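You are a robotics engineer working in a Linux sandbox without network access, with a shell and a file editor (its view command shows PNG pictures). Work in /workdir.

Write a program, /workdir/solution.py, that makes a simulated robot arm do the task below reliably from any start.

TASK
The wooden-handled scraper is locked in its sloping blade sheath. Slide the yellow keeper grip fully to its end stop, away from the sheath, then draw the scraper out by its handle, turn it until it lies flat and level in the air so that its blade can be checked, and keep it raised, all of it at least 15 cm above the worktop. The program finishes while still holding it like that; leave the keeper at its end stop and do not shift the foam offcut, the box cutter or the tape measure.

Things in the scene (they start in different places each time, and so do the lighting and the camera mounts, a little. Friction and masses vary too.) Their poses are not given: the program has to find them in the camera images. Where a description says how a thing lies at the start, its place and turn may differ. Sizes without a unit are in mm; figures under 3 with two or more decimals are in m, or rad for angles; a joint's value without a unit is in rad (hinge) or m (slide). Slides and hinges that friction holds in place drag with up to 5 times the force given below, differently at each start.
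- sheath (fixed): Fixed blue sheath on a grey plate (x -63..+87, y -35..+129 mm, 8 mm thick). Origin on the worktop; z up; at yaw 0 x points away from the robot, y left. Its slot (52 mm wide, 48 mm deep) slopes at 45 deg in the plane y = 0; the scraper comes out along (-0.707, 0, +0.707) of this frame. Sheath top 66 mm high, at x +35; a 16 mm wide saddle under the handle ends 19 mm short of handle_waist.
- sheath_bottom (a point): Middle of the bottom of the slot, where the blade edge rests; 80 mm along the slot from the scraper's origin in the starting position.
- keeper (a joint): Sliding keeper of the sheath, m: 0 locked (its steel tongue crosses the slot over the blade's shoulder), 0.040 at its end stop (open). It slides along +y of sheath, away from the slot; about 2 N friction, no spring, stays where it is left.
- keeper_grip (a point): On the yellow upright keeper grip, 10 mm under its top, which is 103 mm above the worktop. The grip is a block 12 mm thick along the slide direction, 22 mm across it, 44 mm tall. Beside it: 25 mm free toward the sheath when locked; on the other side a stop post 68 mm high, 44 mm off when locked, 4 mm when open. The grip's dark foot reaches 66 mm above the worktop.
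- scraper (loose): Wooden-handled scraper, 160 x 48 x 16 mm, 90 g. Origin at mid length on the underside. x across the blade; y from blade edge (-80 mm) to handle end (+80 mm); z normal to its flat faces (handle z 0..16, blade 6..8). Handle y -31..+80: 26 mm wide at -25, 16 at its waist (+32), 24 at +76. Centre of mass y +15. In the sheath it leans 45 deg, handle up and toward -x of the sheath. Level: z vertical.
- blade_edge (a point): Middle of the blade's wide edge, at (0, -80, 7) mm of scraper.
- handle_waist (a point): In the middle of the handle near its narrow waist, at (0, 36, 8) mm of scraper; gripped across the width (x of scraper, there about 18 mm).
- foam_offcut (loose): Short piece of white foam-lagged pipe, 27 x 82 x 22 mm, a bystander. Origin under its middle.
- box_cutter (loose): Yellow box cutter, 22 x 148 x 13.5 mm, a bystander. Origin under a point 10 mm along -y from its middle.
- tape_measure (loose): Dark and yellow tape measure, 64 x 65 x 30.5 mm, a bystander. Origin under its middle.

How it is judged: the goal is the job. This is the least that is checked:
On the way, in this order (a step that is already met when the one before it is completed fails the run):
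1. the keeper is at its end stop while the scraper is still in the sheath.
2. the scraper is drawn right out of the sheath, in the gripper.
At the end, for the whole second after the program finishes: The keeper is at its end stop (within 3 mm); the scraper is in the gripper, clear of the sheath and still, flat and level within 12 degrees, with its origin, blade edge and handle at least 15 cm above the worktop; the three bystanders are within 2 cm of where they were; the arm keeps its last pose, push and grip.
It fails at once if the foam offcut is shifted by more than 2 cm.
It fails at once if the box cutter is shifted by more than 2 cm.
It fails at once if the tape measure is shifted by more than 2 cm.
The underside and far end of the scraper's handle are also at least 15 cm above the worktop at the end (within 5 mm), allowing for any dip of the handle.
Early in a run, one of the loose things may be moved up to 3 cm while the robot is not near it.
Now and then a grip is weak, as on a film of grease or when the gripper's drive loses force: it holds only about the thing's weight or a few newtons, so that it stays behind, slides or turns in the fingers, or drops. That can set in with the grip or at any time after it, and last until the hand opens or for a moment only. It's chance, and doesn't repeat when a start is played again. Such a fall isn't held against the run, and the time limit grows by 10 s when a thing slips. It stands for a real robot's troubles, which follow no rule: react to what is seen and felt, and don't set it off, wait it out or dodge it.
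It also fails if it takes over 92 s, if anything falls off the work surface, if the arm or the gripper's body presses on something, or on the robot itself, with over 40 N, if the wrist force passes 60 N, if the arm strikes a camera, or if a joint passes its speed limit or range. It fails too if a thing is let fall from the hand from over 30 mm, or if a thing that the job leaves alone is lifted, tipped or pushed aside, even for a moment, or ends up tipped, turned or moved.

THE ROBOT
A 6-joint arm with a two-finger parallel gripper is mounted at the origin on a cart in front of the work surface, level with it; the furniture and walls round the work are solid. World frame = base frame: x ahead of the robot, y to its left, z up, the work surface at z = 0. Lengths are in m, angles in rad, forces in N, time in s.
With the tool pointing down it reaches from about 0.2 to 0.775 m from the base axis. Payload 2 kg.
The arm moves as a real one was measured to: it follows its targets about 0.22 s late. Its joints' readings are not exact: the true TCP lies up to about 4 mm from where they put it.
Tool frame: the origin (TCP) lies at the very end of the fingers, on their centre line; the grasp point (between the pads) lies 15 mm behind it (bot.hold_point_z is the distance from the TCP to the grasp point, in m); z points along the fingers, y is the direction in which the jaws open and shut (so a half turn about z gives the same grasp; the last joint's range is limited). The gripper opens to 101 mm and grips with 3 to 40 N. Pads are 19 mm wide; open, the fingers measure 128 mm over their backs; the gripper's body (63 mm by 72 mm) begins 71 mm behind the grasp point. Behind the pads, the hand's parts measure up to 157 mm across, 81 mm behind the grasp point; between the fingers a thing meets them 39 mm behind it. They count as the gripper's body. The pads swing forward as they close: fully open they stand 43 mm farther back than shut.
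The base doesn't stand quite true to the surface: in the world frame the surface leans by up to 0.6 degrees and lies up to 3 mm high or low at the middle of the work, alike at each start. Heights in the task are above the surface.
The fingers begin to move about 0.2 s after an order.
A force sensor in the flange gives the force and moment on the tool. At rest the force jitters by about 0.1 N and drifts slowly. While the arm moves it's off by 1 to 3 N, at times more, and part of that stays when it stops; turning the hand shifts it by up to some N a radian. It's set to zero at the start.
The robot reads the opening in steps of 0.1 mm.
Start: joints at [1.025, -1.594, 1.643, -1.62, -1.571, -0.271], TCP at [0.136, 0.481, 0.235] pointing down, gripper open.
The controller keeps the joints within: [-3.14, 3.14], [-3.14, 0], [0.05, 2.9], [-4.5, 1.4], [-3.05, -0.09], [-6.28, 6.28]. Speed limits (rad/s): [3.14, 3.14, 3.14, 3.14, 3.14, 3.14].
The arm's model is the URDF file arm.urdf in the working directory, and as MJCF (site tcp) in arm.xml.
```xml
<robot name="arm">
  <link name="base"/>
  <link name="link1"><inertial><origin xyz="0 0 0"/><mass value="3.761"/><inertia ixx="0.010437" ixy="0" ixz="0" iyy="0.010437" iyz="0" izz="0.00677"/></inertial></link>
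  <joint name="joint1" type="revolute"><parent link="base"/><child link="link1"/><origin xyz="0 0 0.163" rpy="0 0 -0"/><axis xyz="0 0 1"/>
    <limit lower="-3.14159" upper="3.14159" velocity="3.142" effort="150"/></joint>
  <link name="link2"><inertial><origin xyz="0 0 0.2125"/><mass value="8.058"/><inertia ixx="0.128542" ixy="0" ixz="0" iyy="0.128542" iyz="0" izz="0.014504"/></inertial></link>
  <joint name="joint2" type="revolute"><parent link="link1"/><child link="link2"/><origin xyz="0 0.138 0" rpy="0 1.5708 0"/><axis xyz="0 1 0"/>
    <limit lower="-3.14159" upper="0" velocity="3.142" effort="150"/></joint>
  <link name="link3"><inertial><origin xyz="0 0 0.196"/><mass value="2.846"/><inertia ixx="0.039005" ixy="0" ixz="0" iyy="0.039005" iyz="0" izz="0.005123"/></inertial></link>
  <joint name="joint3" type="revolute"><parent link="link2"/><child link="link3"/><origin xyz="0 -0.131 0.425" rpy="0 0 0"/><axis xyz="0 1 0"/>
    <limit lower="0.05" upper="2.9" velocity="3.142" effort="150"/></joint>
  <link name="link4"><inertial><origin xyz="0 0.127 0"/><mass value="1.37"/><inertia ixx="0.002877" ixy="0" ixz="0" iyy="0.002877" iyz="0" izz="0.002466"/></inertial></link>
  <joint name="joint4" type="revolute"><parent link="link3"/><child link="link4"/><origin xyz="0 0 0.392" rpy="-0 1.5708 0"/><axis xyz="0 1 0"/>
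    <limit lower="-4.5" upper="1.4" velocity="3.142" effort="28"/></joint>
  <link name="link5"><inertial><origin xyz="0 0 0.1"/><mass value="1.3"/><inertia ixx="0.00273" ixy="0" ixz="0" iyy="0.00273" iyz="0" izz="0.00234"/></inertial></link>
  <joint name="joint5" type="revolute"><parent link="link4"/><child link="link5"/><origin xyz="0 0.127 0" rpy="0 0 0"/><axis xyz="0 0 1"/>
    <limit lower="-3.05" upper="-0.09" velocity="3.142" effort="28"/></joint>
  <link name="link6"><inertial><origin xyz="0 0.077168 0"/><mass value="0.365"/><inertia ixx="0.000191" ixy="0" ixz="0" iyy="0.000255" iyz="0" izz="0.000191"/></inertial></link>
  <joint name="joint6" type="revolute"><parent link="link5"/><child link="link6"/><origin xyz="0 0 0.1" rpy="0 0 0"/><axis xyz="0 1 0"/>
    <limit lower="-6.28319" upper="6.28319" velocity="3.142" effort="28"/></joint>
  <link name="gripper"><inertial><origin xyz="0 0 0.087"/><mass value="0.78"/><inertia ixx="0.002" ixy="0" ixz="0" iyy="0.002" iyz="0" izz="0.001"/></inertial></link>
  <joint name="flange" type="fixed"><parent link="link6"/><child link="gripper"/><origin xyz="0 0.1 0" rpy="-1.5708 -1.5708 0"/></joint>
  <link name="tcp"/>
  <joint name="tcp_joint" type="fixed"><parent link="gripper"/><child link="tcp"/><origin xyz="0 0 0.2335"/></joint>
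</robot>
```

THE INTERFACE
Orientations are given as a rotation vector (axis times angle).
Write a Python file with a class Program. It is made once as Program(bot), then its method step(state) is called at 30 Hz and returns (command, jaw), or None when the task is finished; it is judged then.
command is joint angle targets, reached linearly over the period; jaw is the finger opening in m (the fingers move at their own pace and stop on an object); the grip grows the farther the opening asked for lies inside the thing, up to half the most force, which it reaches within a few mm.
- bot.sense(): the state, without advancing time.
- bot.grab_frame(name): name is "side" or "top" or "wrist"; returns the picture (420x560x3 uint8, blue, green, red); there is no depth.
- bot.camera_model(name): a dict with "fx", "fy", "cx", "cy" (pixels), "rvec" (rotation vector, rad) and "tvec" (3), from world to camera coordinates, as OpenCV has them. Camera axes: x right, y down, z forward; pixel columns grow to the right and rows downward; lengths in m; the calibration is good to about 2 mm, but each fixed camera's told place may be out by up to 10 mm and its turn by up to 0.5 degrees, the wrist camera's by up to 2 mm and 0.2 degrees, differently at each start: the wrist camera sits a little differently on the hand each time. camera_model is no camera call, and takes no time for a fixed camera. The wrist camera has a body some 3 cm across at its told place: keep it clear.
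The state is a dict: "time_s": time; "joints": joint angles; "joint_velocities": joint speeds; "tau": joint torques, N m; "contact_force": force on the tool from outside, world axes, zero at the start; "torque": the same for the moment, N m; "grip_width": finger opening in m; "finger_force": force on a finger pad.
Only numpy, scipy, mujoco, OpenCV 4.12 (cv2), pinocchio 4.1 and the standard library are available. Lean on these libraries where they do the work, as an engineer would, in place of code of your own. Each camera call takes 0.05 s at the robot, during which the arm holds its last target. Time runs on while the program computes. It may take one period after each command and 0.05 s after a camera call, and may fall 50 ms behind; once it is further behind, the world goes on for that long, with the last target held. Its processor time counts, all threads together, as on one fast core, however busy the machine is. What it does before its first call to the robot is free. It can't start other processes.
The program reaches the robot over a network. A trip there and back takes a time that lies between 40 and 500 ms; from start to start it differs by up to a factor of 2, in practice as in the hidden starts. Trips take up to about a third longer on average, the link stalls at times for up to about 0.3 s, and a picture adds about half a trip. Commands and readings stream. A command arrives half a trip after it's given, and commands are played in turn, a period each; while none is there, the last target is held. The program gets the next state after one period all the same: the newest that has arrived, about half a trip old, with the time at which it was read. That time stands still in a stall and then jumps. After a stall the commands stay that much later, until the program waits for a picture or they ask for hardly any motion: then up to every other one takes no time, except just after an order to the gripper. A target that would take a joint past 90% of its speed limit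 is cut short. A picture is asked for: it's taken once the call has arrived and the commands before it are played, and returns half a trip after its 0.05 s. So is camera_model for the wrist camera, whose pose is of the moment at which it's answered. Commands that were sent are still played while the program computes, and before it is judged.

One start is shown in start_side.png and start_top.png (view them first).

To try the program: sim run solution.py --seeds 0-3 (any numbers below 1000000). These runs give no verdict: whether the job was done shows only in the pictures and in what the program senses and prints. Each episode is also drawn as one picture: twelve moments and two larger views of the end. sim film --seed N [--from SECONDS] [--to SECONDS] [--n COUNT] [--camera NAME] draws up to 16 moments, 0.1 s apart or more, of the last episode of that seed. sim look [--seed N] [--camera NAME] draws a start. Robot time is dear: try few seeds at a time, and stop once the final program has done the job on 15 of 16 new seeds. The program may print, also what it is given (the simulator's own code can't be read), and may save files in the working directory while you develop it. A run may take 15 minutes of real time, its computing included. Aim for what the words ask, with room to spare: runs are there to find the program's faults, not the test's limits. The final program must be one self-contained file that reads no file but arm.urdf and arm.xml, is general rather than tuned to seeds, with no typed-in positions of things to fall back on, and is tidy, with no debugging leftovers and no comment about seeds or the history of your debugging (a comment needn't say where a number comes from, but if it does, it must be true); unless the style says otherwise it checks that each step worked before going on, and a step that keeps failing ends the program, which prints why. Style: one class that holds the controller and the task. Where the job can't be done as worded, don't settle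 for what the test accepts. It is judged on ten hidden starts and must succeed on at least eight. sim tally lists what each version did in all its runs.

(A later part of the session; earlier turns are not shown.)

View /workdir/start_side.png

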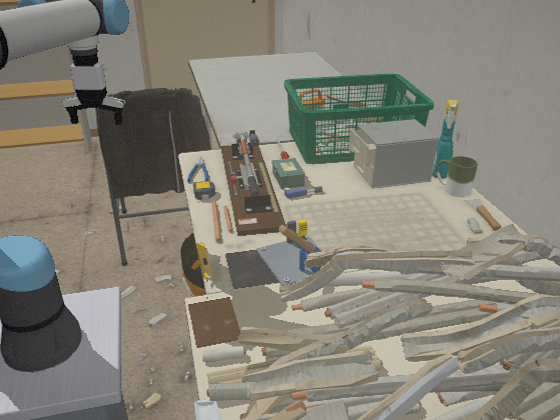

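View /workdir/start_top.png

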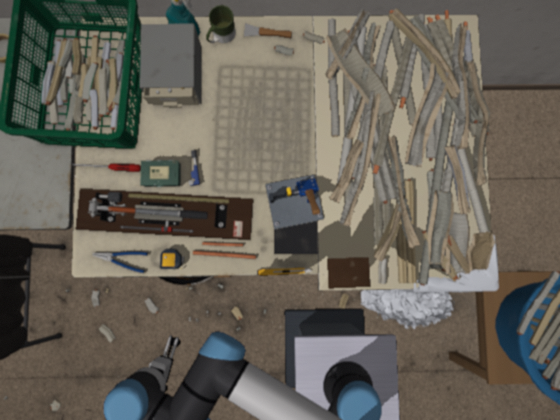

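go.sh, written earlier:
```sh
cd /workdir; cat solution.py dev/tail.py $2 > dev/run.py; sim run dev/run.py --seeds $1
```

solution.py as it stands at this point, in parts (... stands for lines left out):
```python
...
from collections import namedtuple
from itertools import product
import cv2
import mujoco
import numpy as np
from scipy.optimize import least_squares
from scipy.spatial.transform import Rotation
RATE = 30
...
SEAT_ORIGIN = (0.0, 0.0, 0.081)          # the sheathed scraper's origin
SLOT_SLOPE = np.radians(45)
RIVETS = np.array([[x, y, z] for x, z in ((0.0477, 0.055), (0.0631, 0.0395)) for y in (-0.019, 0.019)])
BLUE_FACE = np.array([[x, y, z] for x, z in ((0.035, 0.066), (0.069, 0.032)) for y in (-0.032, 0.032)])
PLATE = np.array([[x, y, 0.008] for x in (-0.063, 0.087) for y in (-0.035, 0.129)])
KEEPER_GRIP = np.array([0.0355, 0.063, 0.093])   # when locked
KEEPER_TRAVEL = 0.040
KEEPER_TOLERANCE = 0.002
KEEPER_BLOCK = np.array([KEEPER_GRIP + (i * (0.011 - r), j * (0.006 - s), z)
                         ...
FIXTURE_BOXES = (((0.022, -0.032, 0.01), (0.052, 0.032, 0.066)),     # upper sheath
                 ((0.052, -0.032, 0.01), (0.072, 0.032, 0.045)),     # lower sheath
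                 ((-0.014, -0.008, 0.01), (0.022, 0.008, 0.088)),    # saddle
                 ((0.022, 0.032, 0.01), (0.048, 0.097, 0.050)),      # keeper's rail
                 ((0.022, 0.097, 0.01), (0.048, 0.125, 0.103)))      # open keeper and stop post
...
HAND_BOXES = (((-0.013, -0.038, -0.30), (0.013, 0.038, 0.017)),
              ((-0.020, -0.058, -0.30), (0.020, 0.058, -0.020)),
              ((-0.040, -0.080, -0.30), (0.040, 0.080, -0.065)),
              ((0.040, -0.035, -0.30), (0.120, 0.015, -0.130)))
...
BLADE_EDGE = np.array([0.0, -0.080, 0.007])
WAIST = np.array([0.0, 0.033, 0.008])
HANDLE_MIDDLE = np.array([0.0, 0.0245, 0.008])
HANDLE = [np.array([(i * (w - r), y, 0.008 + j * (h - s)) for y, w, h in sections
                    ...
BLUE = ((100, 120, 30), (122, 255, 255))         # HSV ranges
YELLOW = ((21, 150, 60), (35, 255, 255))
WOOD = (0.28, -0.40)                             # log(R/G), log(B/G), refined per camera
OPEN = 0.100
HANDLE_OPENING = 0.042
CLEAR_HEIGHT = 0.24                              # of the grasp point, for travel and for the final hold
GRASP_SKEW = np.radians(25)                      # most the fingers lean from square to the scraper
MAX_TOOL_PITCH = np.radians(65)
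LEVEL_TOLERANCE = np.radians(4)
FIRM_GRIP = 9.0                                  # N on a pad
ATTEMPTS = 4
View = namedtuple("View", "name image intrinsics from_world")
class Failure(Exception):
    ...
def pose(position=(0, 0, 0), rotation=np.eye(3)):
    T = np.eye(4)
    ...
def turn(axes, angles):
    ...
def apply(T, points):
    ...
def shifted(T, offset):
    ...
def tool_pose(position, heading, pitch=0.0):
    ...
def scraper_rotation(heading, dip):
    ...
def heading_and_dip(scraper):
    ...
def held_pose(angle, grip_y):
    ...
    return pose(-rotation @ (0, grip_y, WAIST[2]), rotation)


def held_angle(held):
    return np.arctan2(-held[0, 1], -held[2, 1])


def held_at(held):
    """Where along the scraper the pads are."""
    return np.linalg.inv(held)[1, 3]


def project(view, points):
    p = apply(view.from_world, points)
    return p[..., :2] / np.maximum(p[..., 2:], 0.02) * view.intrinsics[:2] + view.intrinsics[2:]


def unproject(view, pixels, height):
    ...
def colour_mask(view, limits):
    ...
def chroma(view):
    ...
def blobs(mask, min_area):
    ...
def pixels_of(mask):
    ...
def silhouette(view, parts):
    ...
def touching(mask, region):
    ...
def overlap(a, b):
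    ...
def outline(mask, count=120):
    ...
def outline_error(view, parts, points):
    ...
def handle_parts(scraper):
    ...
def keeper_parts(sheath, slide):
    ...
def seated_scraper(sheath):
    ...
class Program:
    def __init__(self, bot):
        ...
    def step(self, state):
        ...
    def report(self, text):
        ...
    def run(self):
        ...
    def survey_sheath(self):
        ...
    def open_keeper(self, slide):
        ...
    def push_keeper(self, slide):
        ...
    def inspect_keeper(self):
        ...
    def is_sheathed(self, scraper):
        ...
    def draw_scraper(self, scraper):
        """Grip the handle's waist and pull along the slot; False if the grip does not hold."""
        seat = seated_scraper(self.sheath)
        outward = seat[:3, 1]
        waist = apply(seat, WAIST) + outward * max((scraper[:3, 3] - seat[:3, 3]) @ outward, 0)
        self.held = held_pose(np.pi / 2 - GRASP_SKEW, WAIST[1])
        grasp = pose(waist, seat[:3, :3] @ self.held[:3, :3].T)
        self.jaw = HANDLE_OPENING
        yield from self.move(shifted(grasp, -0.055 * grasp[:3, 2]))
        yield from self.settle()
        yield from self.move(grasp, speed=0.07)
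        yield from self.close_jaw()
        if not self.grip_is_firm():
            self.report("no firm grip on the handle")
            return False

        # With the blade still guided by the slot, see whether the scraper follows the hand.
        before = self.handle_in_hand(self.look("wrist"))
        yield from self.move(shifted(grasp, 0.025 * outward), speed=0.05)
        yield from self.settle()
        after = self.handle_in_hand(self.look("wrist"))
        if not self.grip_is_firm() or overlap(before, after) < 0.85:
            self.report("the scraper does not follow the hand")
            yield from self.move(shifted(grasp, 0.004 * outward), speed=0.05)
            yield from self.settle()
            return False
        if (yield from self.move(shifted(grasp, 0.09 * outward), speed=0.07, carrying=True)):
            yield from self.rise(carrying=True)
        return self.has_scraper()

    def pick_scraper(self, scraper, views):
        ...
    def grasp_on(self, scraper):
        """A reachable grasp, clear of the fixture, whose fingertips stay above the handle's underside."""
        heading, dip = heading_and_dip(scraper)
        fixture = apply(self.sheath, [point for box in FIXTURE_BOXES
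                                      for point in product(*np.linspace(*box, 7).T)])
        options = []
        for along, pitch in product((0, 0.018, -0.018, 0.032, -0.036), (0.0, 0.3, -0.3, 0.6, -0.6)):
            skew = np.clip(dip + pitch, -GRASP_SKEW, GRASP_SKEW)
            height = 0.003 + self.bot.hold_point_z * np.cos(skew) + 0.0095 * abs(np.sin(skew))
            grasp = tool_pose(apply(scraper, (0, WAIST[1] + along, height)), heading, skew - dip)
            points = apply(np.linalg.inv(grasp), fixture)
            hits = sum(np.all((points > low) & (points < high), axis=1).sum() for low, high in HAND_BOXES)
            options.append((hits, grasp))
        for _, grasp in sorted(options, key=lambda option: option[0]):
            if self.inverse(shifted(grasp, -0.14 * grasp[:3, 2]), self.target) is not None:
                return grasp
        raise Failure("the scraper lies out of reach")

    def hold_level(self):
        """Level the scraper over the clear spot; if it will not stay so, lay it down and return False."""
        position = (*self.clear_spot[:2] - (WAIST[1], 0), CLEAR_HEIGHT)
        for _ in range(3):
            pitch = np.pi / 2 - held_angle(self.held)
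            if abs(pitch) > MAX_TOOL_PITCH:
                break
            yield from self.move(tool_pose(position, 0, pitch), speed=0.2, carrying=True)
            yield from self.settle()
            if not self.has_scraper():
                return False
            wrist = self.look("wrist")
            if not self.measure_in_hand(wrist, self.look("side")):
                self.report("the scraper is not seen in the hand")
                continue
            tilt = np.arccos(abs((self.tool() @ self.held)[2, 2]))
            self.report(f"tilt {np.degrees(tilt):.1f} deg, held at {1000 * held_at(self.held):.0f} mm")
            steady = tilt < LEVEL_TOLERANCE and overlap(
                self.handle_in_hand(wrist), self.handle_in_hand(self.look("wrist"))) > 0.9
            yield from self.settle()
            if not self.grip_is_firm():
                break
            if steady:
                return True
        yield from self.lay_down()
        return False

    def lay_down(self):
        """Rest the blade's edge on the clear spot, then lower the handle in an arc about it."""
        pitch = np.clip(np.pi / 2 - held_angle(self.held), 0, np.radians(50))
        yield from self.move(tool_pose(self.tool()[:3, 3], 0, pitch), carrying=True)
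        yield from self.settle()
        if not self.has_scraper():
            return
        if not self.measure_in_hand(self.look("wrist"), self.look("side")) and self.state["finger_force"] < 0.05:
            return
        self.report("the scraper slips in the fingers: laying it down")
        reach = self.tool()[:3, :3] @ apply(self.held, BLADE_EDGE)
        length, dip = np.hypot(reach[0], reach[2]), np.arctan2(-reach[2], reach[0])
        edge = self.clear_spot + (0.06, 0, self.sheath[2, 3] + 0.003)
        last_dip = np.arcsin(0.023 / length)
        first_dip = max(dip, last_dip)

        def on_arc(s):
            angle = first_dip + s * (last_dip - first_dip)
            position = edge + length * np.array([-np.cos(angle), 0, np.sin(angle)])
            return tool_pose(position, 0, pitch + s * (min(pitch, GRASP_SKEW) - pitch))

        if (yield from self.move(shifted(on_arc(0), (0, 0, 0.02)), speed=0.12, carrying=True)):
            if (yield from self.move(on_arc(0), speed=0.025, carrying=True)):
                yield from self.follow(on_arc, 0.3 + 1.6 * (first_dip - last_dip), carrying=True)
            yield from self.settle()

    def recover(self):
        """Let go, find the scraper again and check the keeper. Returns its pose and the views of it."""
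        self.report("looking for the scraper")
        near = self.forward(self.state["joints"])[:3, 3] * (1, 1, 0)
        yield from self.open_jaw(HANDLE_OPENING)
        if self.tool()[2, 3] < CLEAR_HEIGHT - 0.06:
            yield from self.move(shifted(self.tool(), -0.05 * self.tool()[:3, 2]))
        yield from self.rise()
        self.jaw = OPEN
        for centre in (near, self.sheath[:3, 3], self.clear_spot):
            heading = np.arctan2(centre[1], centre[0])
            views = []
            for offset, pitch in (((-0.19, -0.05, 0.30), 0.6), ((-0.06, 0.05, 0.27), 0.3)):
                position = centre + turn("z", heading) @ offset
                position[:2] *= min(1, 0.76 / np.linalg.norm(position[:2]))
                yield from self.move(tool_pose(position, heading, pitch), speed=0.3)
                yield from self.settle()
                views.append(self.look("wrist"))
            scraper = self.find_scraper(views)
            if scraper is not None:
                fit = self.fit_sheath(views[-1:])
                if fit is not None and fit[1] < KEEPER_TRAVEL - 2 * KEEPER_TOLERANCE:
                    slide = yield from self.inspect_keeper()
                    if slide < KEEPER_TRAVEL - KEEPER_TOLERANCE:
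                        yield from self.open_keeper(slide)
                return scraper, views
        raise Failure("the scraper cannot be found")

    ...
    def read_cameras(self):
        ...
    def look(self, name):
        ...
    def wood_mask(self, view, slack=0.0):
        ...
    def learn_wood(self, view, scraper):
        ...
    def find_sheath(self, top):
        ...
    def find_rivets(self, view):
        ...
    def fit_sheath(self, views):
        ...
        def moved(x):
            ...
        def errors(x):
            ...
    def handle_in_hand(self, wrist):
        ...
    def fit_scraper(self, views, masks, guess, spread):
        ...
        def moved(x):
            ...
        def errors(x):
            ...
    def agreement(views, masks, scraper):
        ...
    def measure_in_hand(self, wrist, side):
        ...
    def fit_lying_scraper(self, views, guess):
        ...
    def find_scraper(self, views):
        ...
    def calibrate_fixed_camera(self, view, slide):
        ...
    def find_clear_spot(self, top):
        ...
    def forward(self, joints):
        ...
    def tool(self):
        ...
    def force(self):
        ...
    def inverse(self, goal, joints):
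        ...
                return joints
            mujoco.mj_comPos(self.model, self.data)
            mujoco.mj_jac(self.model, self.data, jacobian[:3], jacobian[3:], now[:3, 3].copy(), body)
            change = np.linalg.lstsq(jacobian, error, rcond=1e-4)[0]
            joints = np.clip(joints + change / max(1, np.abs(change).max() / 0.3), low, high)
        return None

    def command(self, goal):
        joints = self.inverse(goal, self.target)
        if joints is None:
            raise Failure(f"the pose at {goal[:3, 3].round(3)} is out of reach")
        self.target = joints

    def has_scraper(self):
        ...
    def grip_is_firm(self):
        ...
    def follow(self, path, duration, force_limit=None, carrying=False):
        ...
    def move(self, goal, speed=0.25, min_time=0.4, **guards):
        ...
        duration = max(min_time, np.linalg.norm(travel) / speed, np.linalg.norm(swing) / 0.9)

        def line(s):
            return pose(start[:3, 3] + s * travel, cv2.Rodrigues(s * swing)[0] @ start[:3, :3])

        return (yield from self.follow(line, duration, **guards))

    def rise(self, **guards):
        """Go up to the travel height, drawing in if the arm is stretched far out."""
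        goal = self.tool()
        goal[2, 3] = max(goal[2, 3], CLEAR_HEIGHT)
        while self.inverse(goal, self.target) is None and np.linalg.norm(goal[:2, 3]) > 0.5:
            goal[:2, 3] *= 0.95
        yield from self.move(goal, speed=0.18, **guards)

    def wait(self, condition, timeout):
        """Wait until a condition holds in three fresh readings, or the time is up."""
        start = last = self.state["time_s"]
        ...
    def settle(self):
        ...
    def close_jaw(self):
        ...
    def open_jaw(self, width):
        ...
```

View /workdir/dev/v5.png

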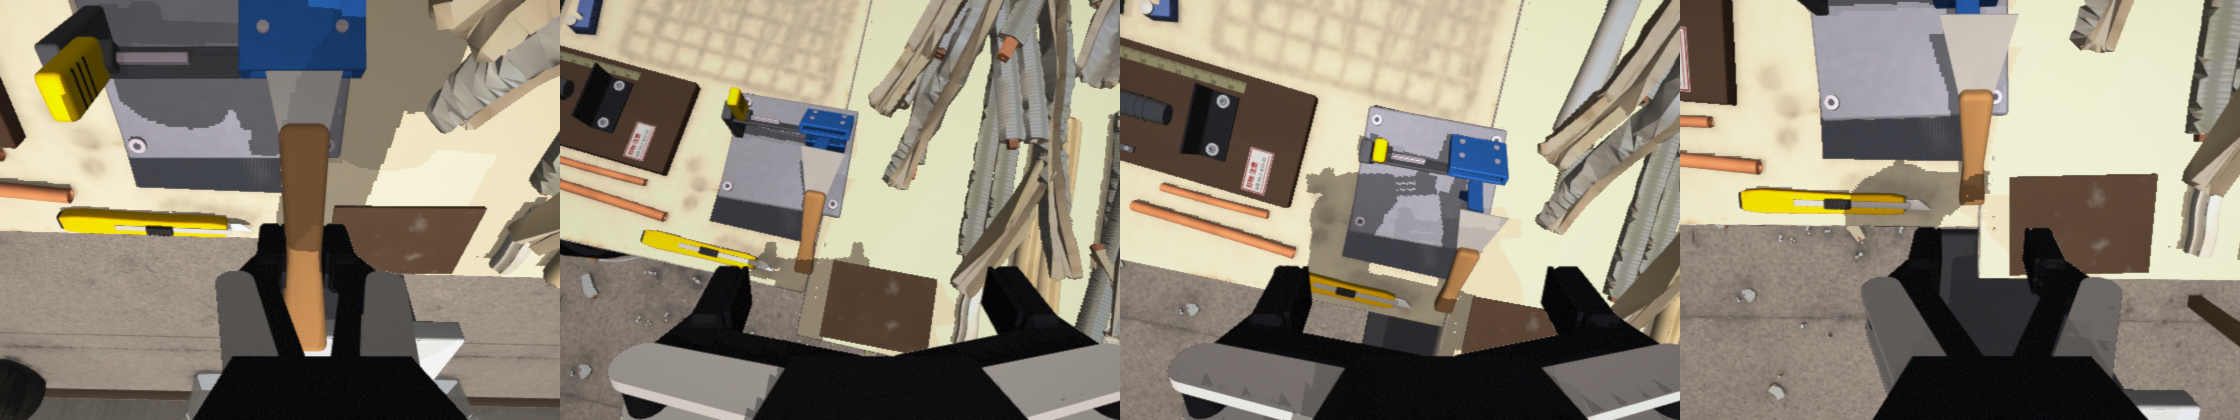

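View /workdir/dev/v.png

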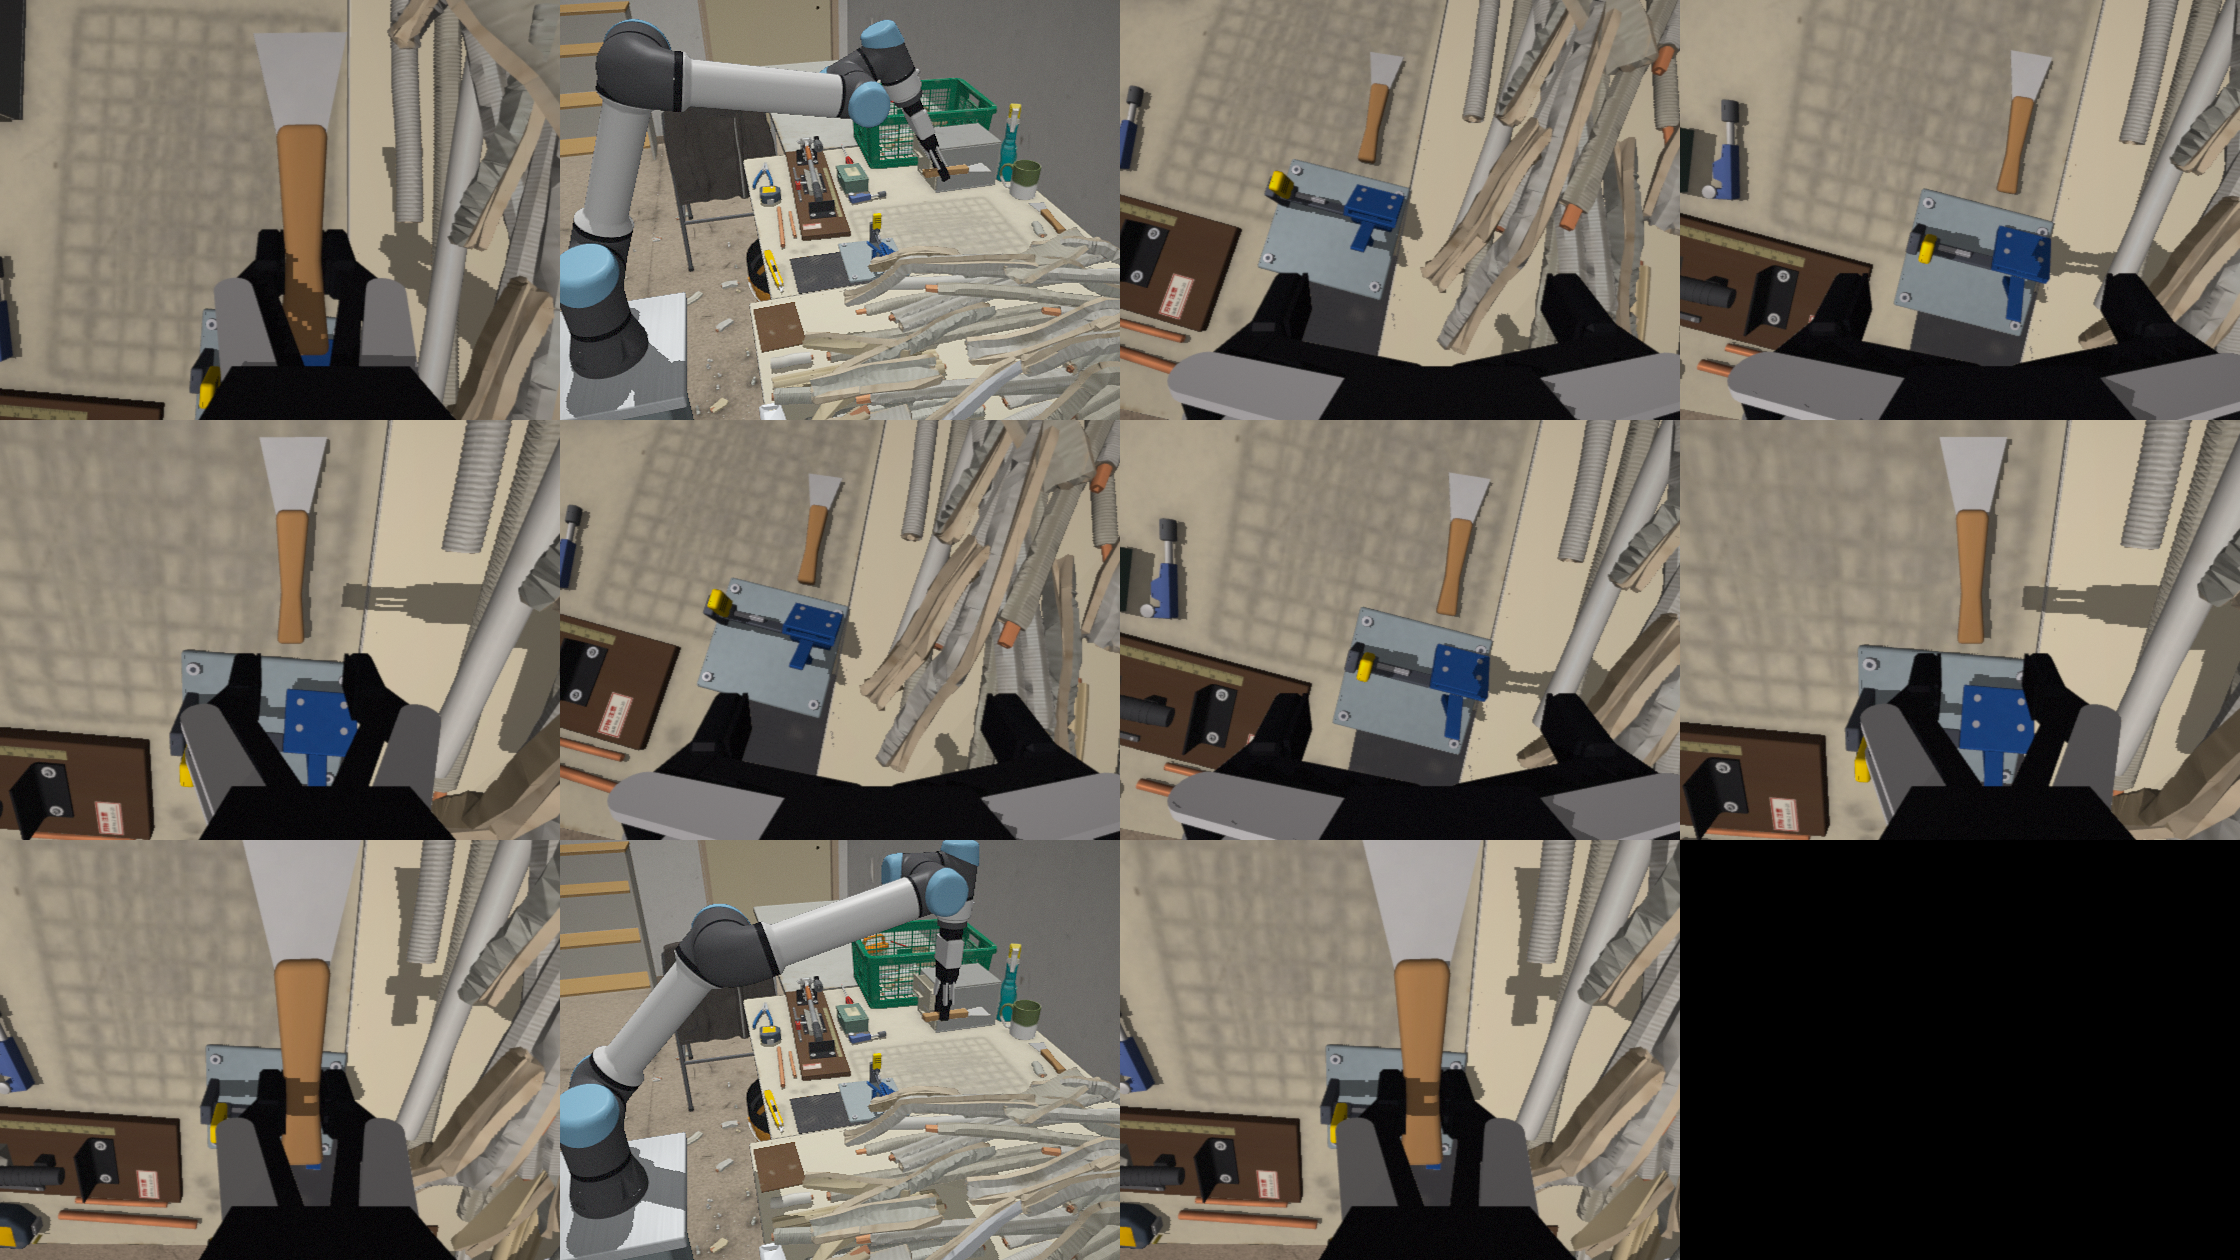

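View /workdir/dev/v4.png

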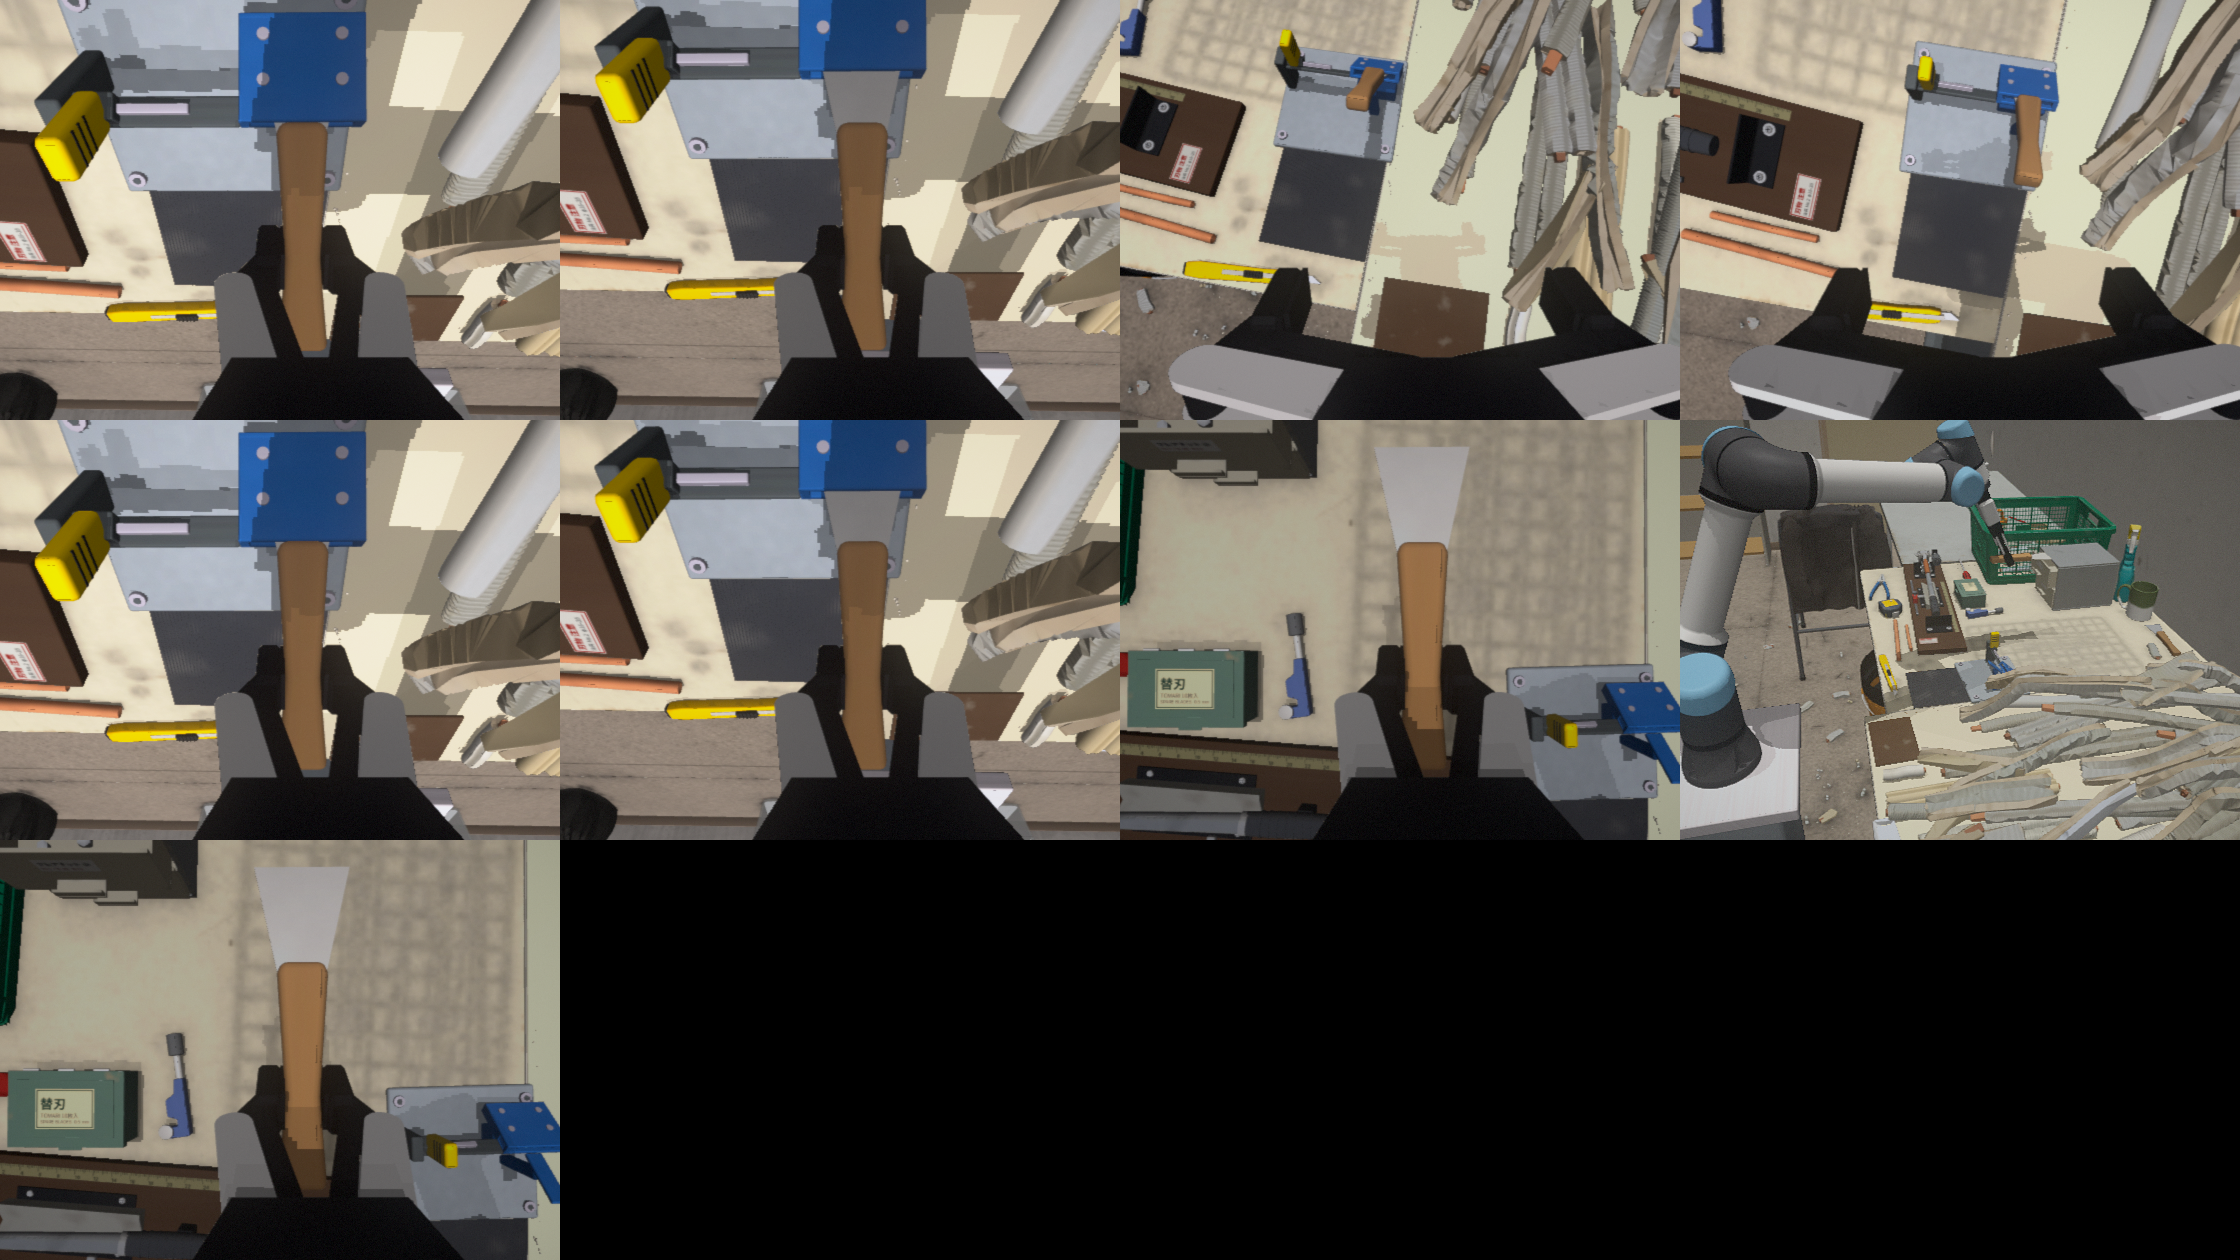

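```bash
cd /workdir; python - <<'E'
s=open('solution.py').read()
def rep(a,b,c=1):
    global s
    assert a in s,a
    s=s.replace(a,b)
def between(a,b,new):
    global s
    i=s.index(a);j=s.index(b,i);s=s[:i]+new+s[j:]
between("    def hold_level","    def lay_down",'''    def hold_level(self):
        """Level the scraper over the clear spot; if it will not stay so, lay it down and return False."""
        position = (*self.clear_spot[:2] - (WAIST[1], 0), CLEAR_HEIGHT)
        for _ in range(3):
            pitch = np.pi / 2 - held_angle(self.held)
            if abs(pitch) > MAX_TOOL_PITCH:
                break
            yield from self.move(self.within_reach(tool_pose(position, 0, pitch)), speed=0.2, carrying=True)
            yield from self.settle()
            if not self.has_scraper():
                return False
            if (yield from self.stays_level()):
                return True
            if not self.grip_is_firm():
                break
        yield from self.lay_down()
        return False

    def stays_level(self):
        """True if two looks in a row show the scraper level and unmoved in the hand."""
        edges = []
        for _ in range(2):
            seen = self.measure_in_hand(self.look("wrist"), self.look("side"))
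            yield from self.settle()
            if not (seen and self.has_scraper()):
                self.report("the scraper is not seen in the hand")
                return False
            tilt = np.arccos(abs((self.tool() @ self.held)[2, 2]))
            self.report(f"tilt {np.degrees(tilt):.1f} deg, pad force {self.state['finger_force']:.1f} N")
            if tilt > LEVEL_TOLERANCE:
                return False
            edges.append(apply(self.held, BLADE_EDGE))
        return np.linalg.norm(edges[1] - edges[0]) < 0.003 and self.state["finger_force"] > FIRM_GRIP / 2

''')
rep("yield from self.move(tool_pose(self.tool()[:3, 3], 0, pitch), carrying=True)","yield from self.move(self.within_reach(tool_pose(self.tool()[:3, 3], 0, pitch)), carrying=True)")
rep("0.09 * outward","0.07 * outward")
rep("            if self.inverse(shifted(grasp, -0.14 * grasp[:3, 2]), self.target) is not None:","            if self.reachable(shifted(grasp, -0.13 * grasp[:3, 2])):")
rep("""                position = centre + turn("z", heading) @ offset
                position[:2] *= min(1, 0.76 / np.linalg.norm(position[:2]))
                yield from self.move(tool_pose(position, heading, pitch), speed=0.3)
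""","""                position = centre + turn("z", heading) @ offset
                yield from self.move(self.within_reach(tool_pose(position, heading, pitch)), speed=0.3)
""")
between("    def rise(","    def wait(",'''    def rise(self, **guards):
        goal = self.tool()
        goal[2, 3] = max(goal[2, 3], CLEAR_HEIGHT)
        yield from self.move(self.within_reach(goal), speed=0.18, **guards)

''')
rep("    def command(self, goal):",'''    def reachable(self, goal):
        """Reachable with the elbow still well bent."""
        joints = self.inverse(goal, self.target)
        return joints is not None and joints[2] > 0.45

    def within_reach(self, goal):
        """The pose, drawn in towards the base as far as it takes to reach it."""
        while not self.reachable(goal) and np.linalg.norm(goal[:2, 3]) > 0.45:
            goal = shifted(goal, goal[:3, 3] * (-0.03, -0.03, 0))
        return goal

    def command(self, goal):''')
between("def held_at(","def project","")
open('solution.py','w').write(s)
E
(cat dev/inj.py; echo "FAULTS={23901:(3.6,99,.0007),22451:(3.6,.6,.0008),23224:(3.6,99,.00085),23009:(3.6,.35,.0012)}") > dev/i.py; bash dev/go.sh 2-5 dev/i.py
```

```text
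seed 2: ran (78.84 s, 0.62 s of it while the program computed)
  peaks (forces smoothed over 0.04 s; joint_speed as a share of its limit): {'wrist_N': 19.08, 'joint_speed': 0.5}
  printed:
     18.5 s  keeper at 39.7 mm
    fault (3.6, 99, 0.0007)
     31.2 s  the scraper is not seen in the hand
     31.3 s  looking for the scraper
     49.3 s  looking for the scraper
     75.6 s  tilt 1.8 deg, pad force 17.4 N
     77.1 s  tilt 1.6 deg, pad force 17.4 N
     77.1 s  done: the keeper is at its stop and the scraper is held level
    log 23901 sheath [ 0.598   0.1174 -0.0026] -0.071 spot [0.805 0.144 0.   ]
seed 3: ran (60.43 s, 0.33 s of it while the program computed)
  peaks (forces smoothed over 0.04 s; joint_speed as a share of its limit): {'wrist_N': 19.49, 'joint_speed': 0.51}
  printed:
     17.9 s  keeper at 39.2 mm
    fault (3.6, 0.6, 0.0008)
     30.6 s  the scraper is not seen in the hand
     30.7 s  looking for the scraper
     54.2 s  tilt 5.6 deg, pad force 17.5 N
     57.3 s  tilt 1.0 deg, pad force 17.5 N
     58.7 s  tilt 0.8 deg, pad force 17.5 N
     58.7 s  done: the keeper is at its stop and the scraper is held level
    log 22451 sheath [ 0.4979  0.0836 -0.0029] 0.25 spot [0.726 0.133 0.   ]
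seed 4: ran (52.59 s, 0.34 s of it while the program computed)
  peaks (forces smoothed over 0.04 s; joint_speed as a share of its limit): {'wrist_N': 18.42, 'joint_speed': 0.48}
  printed:
     16.5 s  keeper at 40.0 mm
    fault (3.6, 99, 0.00085)
     27.9 s  the scraper is not seen in the hand
     28.0 s  looking for the scraper
     49.8 s  tilt 3.9 deg, pad force 17.7 N
     51.0 s  tilt 3.7 deg, pad force 17.7 N
     51.0 s  done: the keeper is at its stop and the scraper is held level
    log 23224 sheath [ 0.6075  0.1066 -0.0024] 0.022 spot [0.741 0.348 0.   ]
seed 5: ran (68.63 s, 0.57 s of it while the program computed)
  peaks (forces smoothed over 0.04 s; joint_speed as a share of its limit): {'wrist_N': 13.71, 'joint_speed': 0.46}
  printed:
     15.7 s  keeper at 40.0 mm
    fault (3.6, 0.35, 0.0012)
     26.5 s  the scraper is not seen in the hand
     26.6 s  looking for the scraper
     42.0 s  looking for the scraper
     66.0 s  tilt 0.5 deg, pad force 17.5 N
     67.0 s  tilt 0.7 deg, pad force 17.5 N
     67.0 s  done: the keeper is at its stop and the scraper is held level
    log 23009 sheath [ 0.5122  0.0914 -0.0019] 0.028 spot [0.728 0.147 0.   ]
seed 2 drawn, picture: /workdir/pics/film_26_2.png
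seed 3 drawn, picture: /workdir/pics/film_26_3.png
seed 4 drawn, picture: /workdir/pics/film_26_4.png
seed 5 drawn, picture: /workdir/pics/film_26_5.png
4 run
```

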